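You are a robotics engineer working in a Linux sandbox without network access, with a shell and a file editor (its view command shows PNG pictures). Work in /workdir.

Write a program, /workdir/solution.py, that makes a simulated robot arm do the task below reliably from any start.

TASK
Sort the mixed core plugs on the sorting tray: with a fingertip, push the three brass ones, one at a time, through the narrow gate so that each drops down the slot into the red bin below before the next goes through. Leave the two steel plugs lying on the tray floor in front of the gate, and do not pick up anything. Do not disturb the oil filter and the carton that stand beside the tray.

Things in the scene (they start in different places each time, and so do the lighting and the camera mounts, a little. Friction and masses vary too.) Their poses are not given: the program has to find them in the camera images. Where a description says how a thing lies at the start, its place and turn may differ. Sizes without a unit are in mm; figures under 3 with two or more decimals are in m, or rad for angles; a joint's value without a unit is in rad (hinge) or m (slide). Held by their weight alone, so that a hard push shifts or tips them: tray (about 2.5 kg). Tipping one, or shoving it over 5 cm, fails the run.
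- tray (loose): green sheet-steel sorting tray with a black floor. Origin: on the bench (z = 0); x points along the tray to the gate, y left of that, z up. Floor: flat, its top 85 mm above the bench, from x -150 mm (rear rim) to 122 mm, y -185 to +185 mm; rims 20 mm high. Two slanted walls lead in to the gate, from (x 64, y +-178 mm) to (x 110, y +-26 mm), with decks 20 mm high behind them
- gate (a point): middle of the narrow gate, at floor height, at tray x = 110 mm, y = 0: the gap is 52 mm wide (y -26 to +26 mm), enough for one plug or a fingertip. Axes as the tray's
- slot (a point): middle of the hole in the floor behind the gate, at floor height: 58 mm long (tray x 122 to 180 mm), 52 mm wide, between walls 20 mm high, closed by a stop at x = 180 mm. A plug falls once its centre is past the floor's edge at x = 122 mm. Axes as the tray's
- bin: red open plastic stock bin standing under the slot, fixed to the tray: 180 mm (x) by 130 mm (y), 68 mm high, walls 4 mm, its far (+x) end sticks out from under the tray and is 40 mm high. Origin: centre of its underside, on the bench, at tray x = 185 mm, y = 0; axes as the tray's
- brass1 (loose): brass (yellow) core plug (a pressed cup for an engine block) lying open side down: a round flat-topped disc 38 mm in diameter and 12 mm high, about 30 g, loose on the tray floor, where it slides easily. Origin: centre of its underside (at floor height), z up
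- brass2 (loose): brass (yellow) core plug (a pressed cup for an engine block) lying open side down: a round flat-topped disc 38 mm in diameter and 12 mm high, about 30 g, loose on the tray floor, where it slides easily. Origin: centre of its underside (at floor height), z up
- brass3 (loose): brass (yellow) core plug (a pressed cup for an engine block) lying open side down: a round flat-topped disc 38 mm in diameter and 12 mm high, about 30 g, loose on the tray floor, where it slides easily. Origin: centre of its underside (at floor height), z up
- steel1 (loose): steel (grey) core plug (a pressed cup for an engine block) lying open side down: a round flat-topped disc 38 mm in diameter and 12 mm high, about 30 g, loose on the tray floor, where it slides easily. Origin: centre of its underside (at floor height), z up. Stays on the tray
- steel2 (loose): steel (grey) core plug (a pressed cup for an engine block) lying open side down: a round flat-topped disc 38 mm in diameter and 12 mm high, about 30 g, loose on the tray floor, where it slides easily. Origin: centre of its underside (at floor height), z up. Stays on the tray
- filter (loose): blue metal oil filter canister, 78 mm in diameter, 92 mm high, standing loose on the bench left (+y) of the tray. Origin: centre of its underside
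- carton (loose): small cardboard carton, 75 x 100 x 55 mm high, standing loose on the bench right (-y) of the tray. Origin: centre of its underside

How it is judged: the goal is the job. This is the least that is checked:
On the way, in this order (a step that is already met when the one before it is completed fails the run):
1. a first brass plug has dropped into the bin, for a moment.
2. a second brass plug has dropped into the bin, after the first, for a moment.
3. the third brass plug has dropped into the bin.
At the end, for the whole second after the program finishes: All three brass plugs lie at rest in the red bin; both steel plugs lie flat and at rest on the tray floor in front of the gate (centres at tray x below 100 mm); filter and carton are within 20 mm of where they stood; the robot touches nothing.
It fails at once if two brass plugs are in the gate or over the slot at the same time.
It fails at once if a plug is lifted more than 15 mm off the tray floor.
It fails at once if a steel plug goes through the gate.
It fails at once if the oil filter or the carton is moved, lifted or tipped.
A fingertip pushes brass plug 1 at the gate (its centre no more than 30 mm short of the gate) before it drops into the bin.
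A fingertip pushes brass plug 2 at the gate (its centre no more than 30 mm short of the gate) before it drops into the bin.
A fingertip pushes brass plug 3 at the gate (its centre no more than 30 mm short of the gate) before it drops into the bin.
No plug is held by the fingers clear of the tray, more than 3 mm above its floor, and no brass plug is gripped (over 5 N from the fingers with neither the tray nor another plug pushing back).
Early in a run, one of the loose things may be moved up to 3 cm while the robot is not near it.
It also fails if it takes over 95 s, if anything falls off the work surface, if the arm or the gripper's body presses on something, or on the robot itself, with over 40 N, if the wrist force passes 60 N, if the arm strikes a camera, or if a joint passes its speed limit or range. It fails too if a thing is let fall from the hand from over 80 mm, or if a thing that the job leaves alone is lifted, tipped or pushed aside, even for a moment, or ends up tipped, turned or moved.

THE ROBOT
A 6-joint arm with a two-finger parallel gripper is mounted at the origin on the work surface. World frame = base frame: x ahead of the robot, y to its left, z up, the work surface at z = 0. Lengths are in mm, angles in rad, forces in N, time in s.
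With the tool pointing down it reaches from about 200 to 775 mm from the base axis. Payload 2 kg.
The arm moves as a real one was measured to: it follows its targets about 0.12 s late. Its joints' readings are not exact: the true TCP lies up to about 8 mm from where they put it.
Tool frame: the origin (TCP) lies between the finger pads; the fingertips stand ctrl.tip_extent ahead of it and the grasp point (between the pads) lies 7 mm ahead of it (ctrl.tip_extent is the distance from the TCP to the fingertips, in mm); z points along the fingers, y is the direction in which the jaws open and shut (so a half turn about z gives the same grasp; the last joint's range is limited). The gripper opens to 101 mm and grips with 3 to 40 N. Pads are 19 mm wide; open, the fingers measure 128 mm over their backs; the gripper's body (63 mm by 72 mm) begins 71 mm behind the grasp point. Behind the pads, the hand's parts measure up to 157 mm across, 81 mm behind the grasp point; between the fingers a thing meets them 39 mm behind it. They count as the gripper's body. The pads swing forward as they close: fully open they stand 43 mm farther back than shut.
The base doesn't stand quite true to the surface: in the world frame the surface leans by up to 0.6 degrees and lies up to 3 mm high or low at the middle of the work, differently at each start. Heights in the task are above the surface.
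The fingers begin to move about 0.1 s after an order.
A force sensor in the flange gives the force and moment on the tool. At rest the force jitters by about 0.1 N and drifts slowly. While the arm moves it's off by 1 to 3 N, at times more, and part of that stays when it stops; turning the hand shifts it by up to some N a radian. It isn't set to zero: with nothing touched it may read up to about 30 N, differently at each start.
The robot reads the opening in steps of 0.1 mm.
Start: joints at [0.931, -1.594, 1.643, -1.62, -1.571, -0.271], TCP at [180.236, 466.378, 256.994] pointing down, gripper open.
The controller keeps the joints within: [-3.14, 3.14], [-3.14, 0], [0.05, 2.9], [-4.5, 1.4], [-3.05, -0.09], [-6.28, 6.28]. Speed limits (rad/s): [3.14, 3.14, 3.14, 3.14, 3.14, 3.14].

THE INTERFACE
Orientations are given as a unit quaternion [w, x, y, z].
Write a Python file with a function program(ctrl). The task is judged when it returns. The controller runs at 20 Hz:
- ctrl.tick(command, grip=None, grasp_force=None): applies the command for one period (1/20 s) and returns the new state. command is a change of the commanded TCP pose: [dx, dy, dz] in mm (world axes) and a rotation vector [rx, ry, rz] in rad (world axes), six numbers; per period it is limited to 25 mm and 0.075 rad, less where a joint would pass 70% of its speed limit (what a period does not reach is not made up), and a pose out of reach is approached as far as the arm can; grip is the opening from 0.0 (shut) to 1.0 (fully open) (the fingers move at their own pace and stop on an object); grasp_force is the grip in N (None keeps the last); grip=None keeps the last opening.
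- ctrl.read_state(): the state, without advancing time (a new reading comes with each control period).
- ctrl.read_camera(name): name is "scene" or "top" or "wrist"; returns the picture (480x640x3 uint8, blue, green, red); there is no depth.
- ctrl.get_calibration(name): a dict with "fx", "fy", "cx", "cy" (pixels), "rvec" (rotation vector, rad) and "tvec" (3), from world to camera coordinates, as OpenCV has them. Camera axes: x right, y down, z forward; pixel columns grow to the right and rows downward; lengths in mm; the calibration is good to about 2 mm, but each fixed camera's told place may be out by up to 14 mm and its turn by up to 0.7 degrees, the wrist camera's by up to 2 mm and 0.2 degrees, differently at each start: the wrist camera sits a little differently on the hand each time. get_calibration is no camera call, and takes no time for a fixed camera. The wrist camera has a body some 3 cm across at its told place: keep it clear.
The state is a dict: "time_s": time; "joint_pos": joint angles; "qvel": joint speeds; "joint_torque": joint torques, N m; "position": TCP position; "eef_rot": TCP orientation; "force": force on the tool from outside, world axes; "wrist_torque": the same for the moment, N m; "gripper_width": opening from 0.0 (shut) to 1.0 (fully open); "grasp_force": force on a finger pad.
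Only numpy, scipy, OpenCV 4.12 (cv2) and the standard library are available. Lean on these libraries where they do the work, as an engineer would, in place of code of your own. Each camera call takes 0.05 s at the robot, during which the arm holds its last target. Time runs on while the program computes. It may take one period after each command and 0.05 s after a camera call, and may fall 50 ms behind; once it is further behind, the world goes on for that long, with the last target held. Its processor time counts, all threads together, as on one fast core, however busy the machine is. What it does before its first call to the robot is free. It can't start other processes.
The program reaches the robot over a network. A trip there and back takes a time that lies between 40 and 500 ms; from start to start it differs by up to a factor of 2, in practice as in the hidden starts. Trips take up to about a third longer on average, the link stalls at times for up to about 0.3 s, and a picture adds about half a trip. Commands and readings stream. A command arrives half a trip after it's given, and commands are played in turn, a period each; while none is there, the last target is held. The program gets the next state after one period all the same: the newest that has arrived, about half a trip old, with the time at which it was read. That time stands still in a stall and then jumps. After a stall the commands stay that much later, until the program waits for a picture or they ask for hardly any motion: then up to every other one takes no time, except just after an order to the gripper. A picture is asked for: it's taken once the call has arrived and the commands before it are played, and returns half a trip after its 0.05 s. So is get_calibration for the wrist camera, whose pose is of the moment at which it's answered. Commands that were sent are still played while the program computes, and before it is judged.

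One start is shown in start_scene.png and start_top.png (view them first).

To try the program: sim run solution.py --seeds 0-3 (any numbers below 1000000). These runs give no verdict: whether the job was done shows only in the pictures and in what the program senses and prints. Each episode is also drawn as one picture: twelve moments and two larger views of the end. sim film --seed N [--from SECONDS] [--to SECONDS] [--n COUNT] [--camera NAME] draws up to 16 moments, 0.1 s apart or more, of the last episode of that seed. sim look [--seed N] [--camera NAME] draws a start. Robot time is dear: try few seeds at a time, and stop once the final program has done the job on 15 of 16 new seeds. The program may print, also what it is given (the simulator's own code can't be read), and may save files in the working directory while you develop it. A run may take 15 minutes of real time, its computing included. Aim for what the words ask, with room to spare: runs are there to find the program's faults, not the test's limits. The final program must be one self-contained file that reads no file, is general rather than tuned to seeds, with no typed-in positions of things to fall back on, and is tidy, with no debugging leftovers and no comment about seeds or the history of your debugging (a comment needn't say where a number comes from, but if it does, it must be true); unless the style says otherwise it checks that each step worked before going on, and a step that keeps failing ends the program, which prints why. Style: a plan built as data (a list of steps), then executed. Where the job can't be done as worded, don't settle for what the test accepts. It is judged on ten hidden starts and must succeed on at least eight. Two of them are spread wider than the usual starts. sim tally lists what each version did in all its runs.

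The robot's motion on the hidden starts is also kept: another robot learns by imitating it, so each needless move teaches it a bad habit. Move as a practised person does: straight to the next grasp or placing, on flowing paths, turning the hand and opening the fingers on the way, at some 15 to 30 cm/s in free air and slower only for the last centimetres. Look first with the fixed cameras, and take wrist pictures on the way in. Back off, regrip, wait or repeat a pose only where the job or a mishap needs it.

View /workdir/start_scene.png

View /workdir/start_top.png

```bash
cd /workdir; ls -la; sim --help; sim run --help; sim look --help; sim film --help; nproc; python3 -V
```

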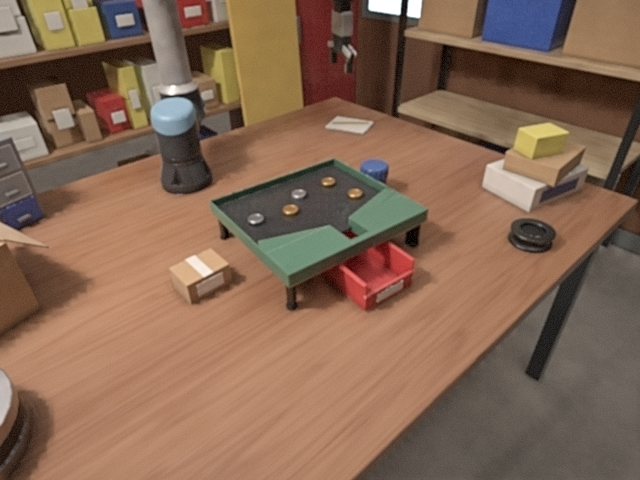

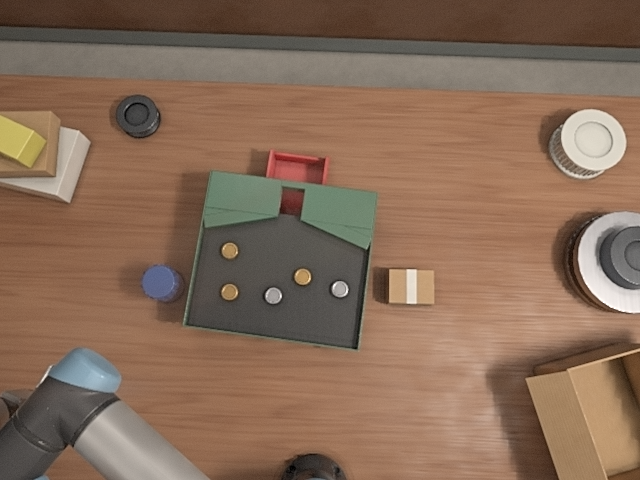

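```text
total 832
drwxr-xr-x  3 agent agent   4096 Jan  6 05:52 .
drwxr-xr-x 23 root  root    4096 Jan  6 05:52 ..
drwxr-xr-x  2 agent agent   4096 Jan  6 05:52 pics
-rw-r--r--  1 agent agent 441783 Jan  1  1970 start_scene.png
-rw-r--r--  1 agent agent 394074 Jan  1  1970 start_top.png
usage: sim [-h] {run,look,film,tally} ...

positional arguments:
  {run,look,film,tally}

options:
  -h, --help            show this help message and exit
usage: sim run [-h] [--seeds SEEDS] [--film] program

positional arguments:
  program

options:
  -h, --help     show this help message and exit
  --seeds SEEDS
  --film
usage: sim look [-h] [--seed SEED] [--camera CAMERA]

options:
  -h, --help       show this help message and exit
  --seed SEED
  --camera CAMERA
usage: sim film [-h] [--seed SEED] [--from START] [--to STOP] [--n N]
                [--camera CAMERA]

options:
  -h, --help       show this help message and exit
  --seed SEED
  --from START
  --to STOP
  --n N
  --camera CAMERA
4
Python 3.13.15
```

```bash
cd /workdir; for s in 0 1 2 3 4 5 6 7; do sim look --seed $s --camera top; done; sim look --seed 0 --camera wrist; ls pics
cat > probe.py <<'E'
import numpy as np, cv2, pickle, time
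def program(ctrl):
    s=ctrl.read_state(); print(s, ctrl.tip_extent, [a for a in dir(ctrl) if not a.startswith('_')])
    for n in ['top','scene','wrist']:
        print(n, ctrl.get_calibration(n), ctrl.read_state()['time_s'])
    for i in range(40):
        s=ctrl.tick([0]*6,grip=0.0)
        print(s['time_s'],s['gripper_width'],ctrl.tip_extent,s['position'],s['force'])
    cv2.imwrite('w0.png',ctrl.read_camera('wrist'))
E
sim run probe.py --seeds 0
```

```text
picture: /workdir/pics/look_1.png
picture: /workdir/pics/look_2.png
picture: /workdir/pics/look_3.png
picture: /workdir/pics/look_4.png
picture: /workdir/pics/look_5.png
picture: /workdir/pics/look_6.png
picture: /workdir/pics/look_7.png
picture: /workdir/pics/look_8.png
picture: /workdir/pics/look_9.png
look_1.png
look_2.png
look_3.png
look_4.png
look_5.png
look_6.png
look_7.png
look_8.png
look_9.png
seed 0: ran (3.53 s)
  peaks (forces smoothed over 0.04 s; joint_speed as a share of its limit): {'wrist_N': 0.14, 'joint_speed': 0.0}
  printed:
    {'time_s': 0.0, 'joint_pos': array([ 0.930684, -1.593912,  1.643424, -1.6203  , -1.5708  , -0.271332]), 'qvel': array([ 0.00103927, -0.00082702, -0.00135739, -0.00188142, -0.0012645 ,
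            0.00019463]), 'joint_torque': array([-4.84769655e-03, -2.17123176e+01, -2.24803439e+01, -2.38304653e+00,
           -6.26189334e-03,  1.99130658e-03]), 'position': array([180.23777636, 466.3677657 , 256.98785124]), 'eef_rot': array([ 3.08554021e-06,  8.24766036e-01,  5.65474125e-01, -3.34461192e-06]), 'force': array([  6.91408807,  13.05881723, -21.85884243]), 'wrist_torque': array([ 0.32448564, -0.40991799, -0.14158659]), 'grasp_force': 0.0, 'gripper_width': 1.0001488095238096} 22.0 ['Unreachable', 'get_calibration', 'read_camera', 'read_state', 'tick', 'tip_extent']
    top {'fx': 553.0511095961681, 'fy': 553.0511095961681, 'cx': 314.84684333698954, 'cy': 240.93206073754087, 'rvec': array([ 2.0764387 , -2.14214861,  0.21458433]), 'tvec': array([  33.3527749 ,  551.72985986, 1167.59334385])} 0.0
    scene {'fx': 447.505060060607, 'fy': 447.505060060607, 'cx': 317.28858665814056, 'cy': 236.74529801067897, 'rvec': array([ 2.04243796,  0.9724706 , -0.47202569]), 'tvec': array([-360.98972776, -170.78465378, 1359.71003715])} 0.0
    wrist {'fx': 365.9631378074822, 'fy': 365.9631378074822, 'cx': 324.2061966678628, 'cy': 235.7949734951524, 'rvec': array([-2.68610468,  0.50335615,  0.10550549]), 'tvec': array([ 25.39097937, 377.06171863, 611.35228603])} 0.0333
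    0.075 1.0001488095238096 22.0 [180.22573007 466.38062338 256.99964775] [  6.89592253  13.06721133 -21.9457164 ]
    0.125 1.0001488095238096 22.0 [180.23192317 466.36958374 257.00772629] [  6.96693182  13.00325005 -21.79381809]
    0.175 1.0001488095238096 22.0 [180.23807147 466.39377645 257.00336598] [  6.93430081  13.1434369  -21.80761814]
    0.2333 0.9791666666666667 22.0 [180.24090079 466.38789744 257.01264462] [  6.77340624  12.96833247 -22.07661008]
    0.2667 0.9567857142857144 22.0 [180.23593067 466.38464321 257.00674619] [  6.8598678   12.93452166 -22.0003361 ]
    0.325 0.9092261904761906 22.0 [180.24282742 466.37796787 256.99506739] [  6.8141403   13.09564592 -21.91128633]
    0.3833 0.8504761904761906 22.0 [180.22179966 466.37534527 256.98676914] [  6.88080435  12.91549266 -22.02064419]
    0.4333 0.7903273809523811 22.0 [180.22725709 466.37299583 256.98207091] [  6.80602816  12.99288076 -22.00761754]
    0.4833 0.7245833333333334 22.0 [180.22184682 466.38166716 256.98688694] [  6.88242303  12.78335586 -22.15223819]
    0.5333 0.6504464285714286 22.0 [180.24019541 466.37727224 256.99386733] [  6.75701466  13.11551885 -21.90051867]
    0.575 0.5833035714285715 22.0 [180.235484   466.38062365 257.00662829] [  6.883318   13.0033134 -22.1303747]
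    0.6333 0.4839880952380953 22.0 [180.24027612 466.38422008 256.99518518] [  6.82382061  12.95881275 -22.06002083]
    0.6833 0.3972619047619048 22.0 [180.23996844 466.38038712 256.99976559] [  6.79105852  12.87077757 -22.08297536]
    0.7167 0.35250000000000004 22.0 [180.22751592 466.37960186 257.00072992] [  6.84809528  13.04158684 -22.04298689]
    0.7833 0.2671726190476191 22.0 [180.23549942 466.37722476 256.98218876] [  6.71228157  13.13955574 -22.09269305]
    0.825 0.21541666666666667 22.0 [180.24757055 466.38433704 257.00686408] [  6.78133564  12.97853304 -22.13156664]
    0.8833 0.14127976190476194 22.0 [180.25209558 466.3744769  256.98928699] [  6.80635982  13.03572536 -21.97648284]
    0.9333 0.07833333333333334 22.0 [180.23423287 466.38236331 256.99506735] [  6.8258532   13.07532873 -22.21072817]
    0.9833 0.015386904761904763 22.0 [180.23146186 466.38148098 256.98916914] [  6.86476262  12.999228   -21.97296418]
    1.0333 0.0 22.0 [180.24391443 466.3822661  256.98820461] [  6.89788116  13.01118338 -21.8832049 ]
    1.0833 0.0 22.0 [180.24412741 466.37345517 256.98338876] [  6.86617951  12.91987796 -21.98049887]
    1.125 -0.0 22.0 [180.24287474 466.38428976 256.99518514] [  6.76692019  12.93777138 -21.94875271]
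    1.1833 -0.0 22.0 [180.22559107 466.38043672 256.99494951] [  6.92340844  12.86376368 -22.00700194]
    1.2333 -0.0 22.0 [180.22891423 466.38489935 257.00446384] [  6.78430827  12.88128173 -22.10133143]
    1.2833 -0.0 22.0 [180.22502288 466.37909293 257.00422824] [  6.97063211  12.90486877 -21.97750087]
    1.3333 -0.0 22.0 [180.24302593 466.36229826 256.97978906] [  6.82162665  13.05461181 -21.94465202]
    1.375 -0.0 22.0 [180.23039416 466.37095002 256.98676918] [  7.00289183  12.91666693 -21.94672391]
    1.4333 -0.0 22.0 [180.23858906 466.36885699 256.98676914] [  6.85847941  12.82867626 -21.86441976]
    1.4833 -0.0 22.0 [180.23992113 466.37406523 256.99964778] [  6.74772882  12.95300253 -21.90160823]
    1.5333 -0.0 22.0 [180.23258214 466.38640507 256.98350638] [  6.85222538  13.00251138 -21.93407672]
    1.5833 -0.0 22.0 [180.2399647  466.38322069 256.9845887 ] [  7.02745141  13.08161415 -21.90786264]
    1.6333 -0.0 22.0 [180.25831692 466.37599135 257.00674619] [  6.78637541  12.87883309 -21.82407762]
    1.675 -0.0 22.0 [180.25447778 466.3645784  256.99844775] [  6.78981746  12.96288971 -21.87969198]
    1.7333 -0.0 22.0 [180.24149533 466.3727595  256.9821887 ] [  6.796176    12.97159805 -22.03600522]
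    1.7833 -0.0 22.0 [180.21862176 466.38701457 256.99278512] [  6.57124438  12.98108006 -22.06672514]
    1.8333 -0.0 22.0 [180.24559844 466.37885027 257.00096592] [  6.88070686  12.91599791 -22.10675073]
    1.875 -0.0 22.0 [180.25402044 466.37364191 256.99506739] [  6.73816383  13.03529397 -21.93743768]
    1.9333 -0.0 22.0 [180.22940178 466.37929554 256.99386735] [  6.96032528  13.0548161  -21.93696977]
    1.9833 -0.0 22.0 [180.24073384 466.37515655 256.99856559] [  6.95650678  12.86658045 -22.04827029]
    2.025 -0.0 22.0 [180.24324076 466.38136149 256.99398511] [  6.80378025  13.13419393 -21.97792772]
seed 0 drawn, picture: /workdir/pics/film_1_0.png
1 run
```

```bash
cd /workdir; python3 -c "
import cv2,numpy as np
I=[cv2.imread(f'pics/look_{i}.png') for i in range(1,9)]
print(I[0].shape)
cv2.imwrite('m.png',np.vstack([np.hstack(I[:3]),np.hstack(I[3:6]),np.hstack(I[6:8]+[cv2.imread('w0.png')])]))"
```

View /workdir/m.png

View /workdir/pics/film_1_0.png

```text
(480, 640, 3)
```

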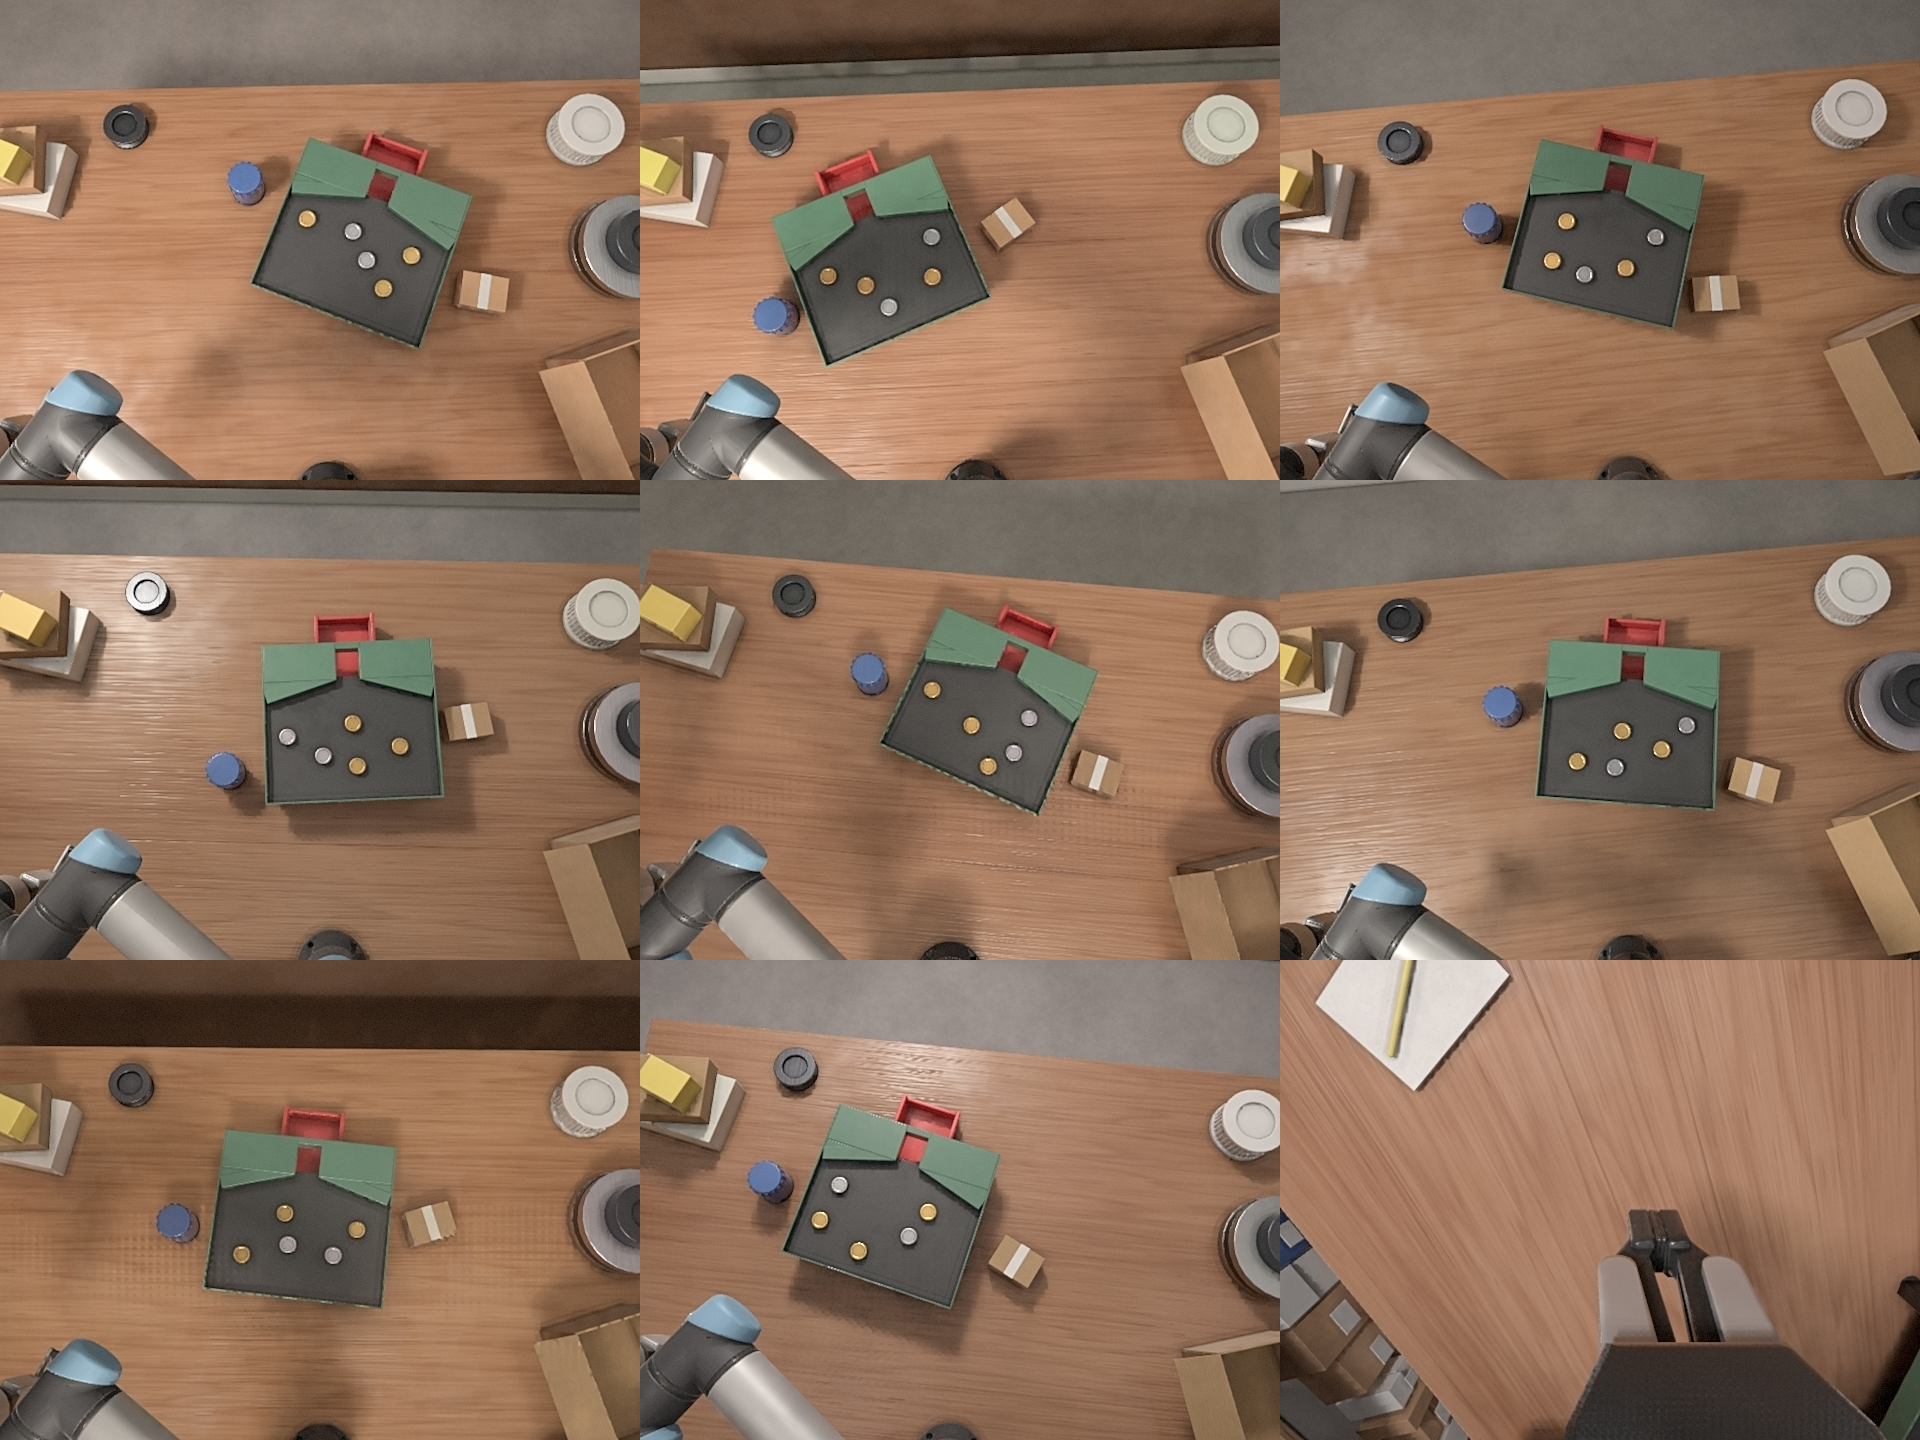

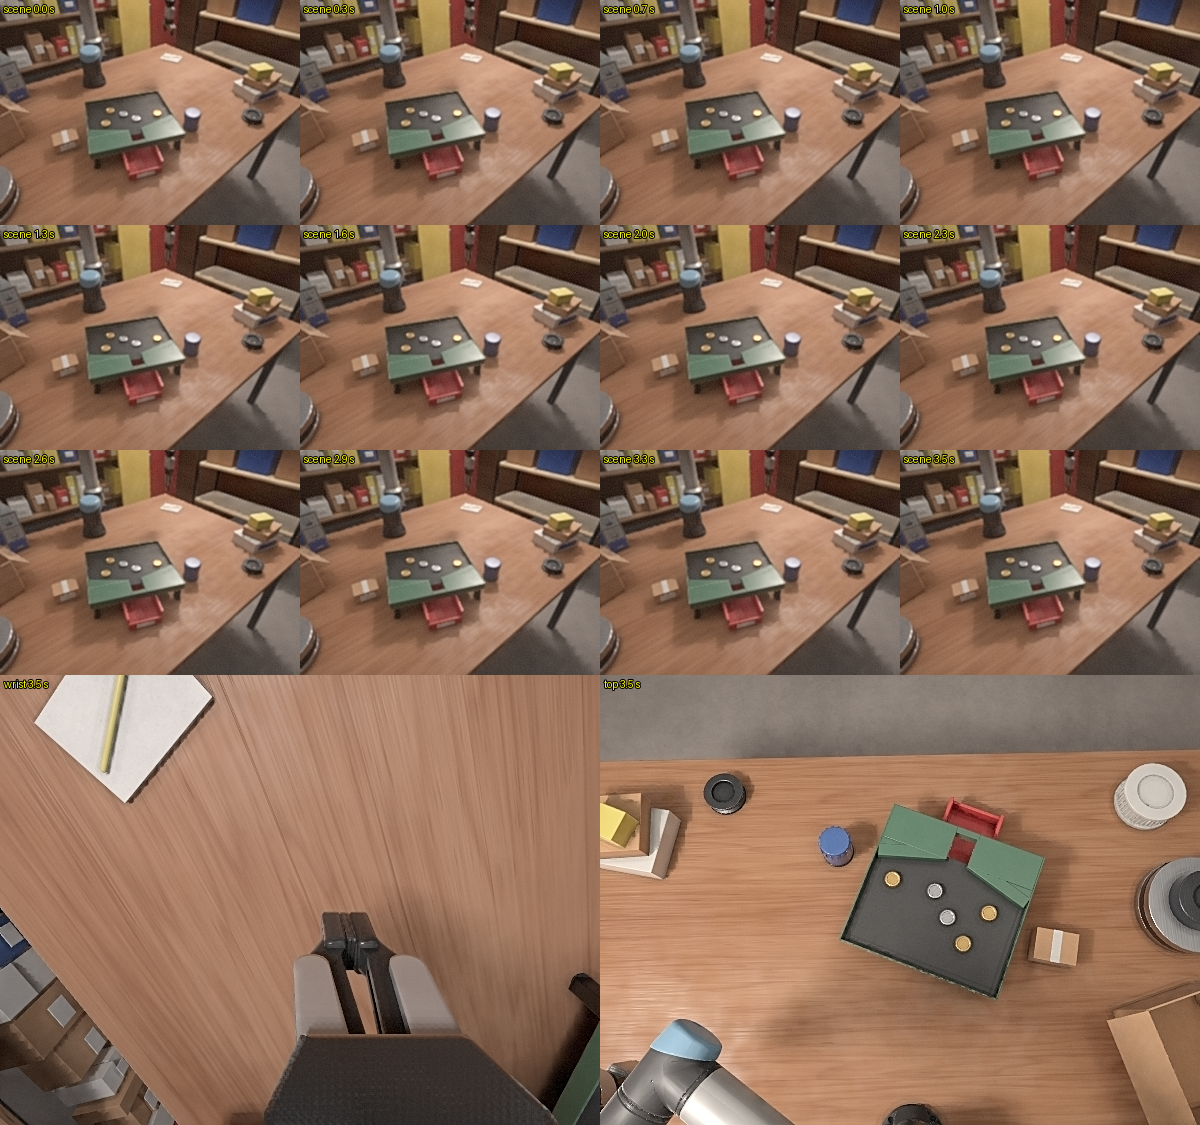

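```bash
cd /workdir; cat > t.py <<'E'
import numpy as np,cv2
from scipy.spatial.transform import Rotation as R
np.set_printoptions(precision=3,suppress=True)
Rt=R.from_quat([3e-6,8.24766036e-01,5.65474125e-01,0],scalar_first=True).as_matrix();p=np.array([180.237,466.368,256.988])
Rc=R.from_rotvec([-2.68610468,0.50335615,0.10550549]).as_matrix();t=np.array([25.39097937,377.06171863,611.35228603])
print(Rt); print(Rt.T@(-Rc.T@t-p)); print(Rt.T@Rc.T)
for q in [(0,0,22),(9.5,13.5,22),(-9.5,13.5,22),(9.5,-13.5,22),(-9.5,-13.5,22)]:
    c=Rc@(p+Rt@q)+t; print(q,c[:2]/c[2]*365.96+[324.2,235.8],c[2])
Rc=R.from_rotvec([2.0764387,-2.14214861,0.21458433]).as_matrix();t=np.array([33.35,551.73,1167.59]);print(-Rc.T@t)
I=cv2.imread('w0.png');cv2.imwrite('m.png',np.hstack([cv2.resize(I[230:350,310:450],None,fx=6,fy=6,interpolation=cv2.INTER_CUBIC),cv2.resize(cv2.imread('pics/look_1.png')[120:360,240:480],None,fx=3,fy=3,interpolation=cv2.INTER_CUBIC)]))
E
python3 t.py
```

View /workdir/m.png

```text
[[ 0.36   0.933  0.   ]
 [ 0.933 -0.36  -0.   ]
 [-0.     0.    -1.   ]]
[  91.136  -24.447 -151.118]
[[-0.002 -0.916 -0.402]
 [ 1.    -0.002 -0.001]
 [-0.    -0.402  0.916]]
(0, 0, 22) [370.299 261.655] 195.1383142167861
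(9.5, 13.5, 22) [397.015 245.492] 191.3102603076576
(-9.5, 13.5, 22) [394.277 277.119] 198.95088005257935
(9.5, -13.5, 22) [345.365 245.574] 191.325748380993
(-9.5, -13.5, 22) [344.611 277.195] 198.96636812591476
[ 299.55    13.788 1256.529]
```

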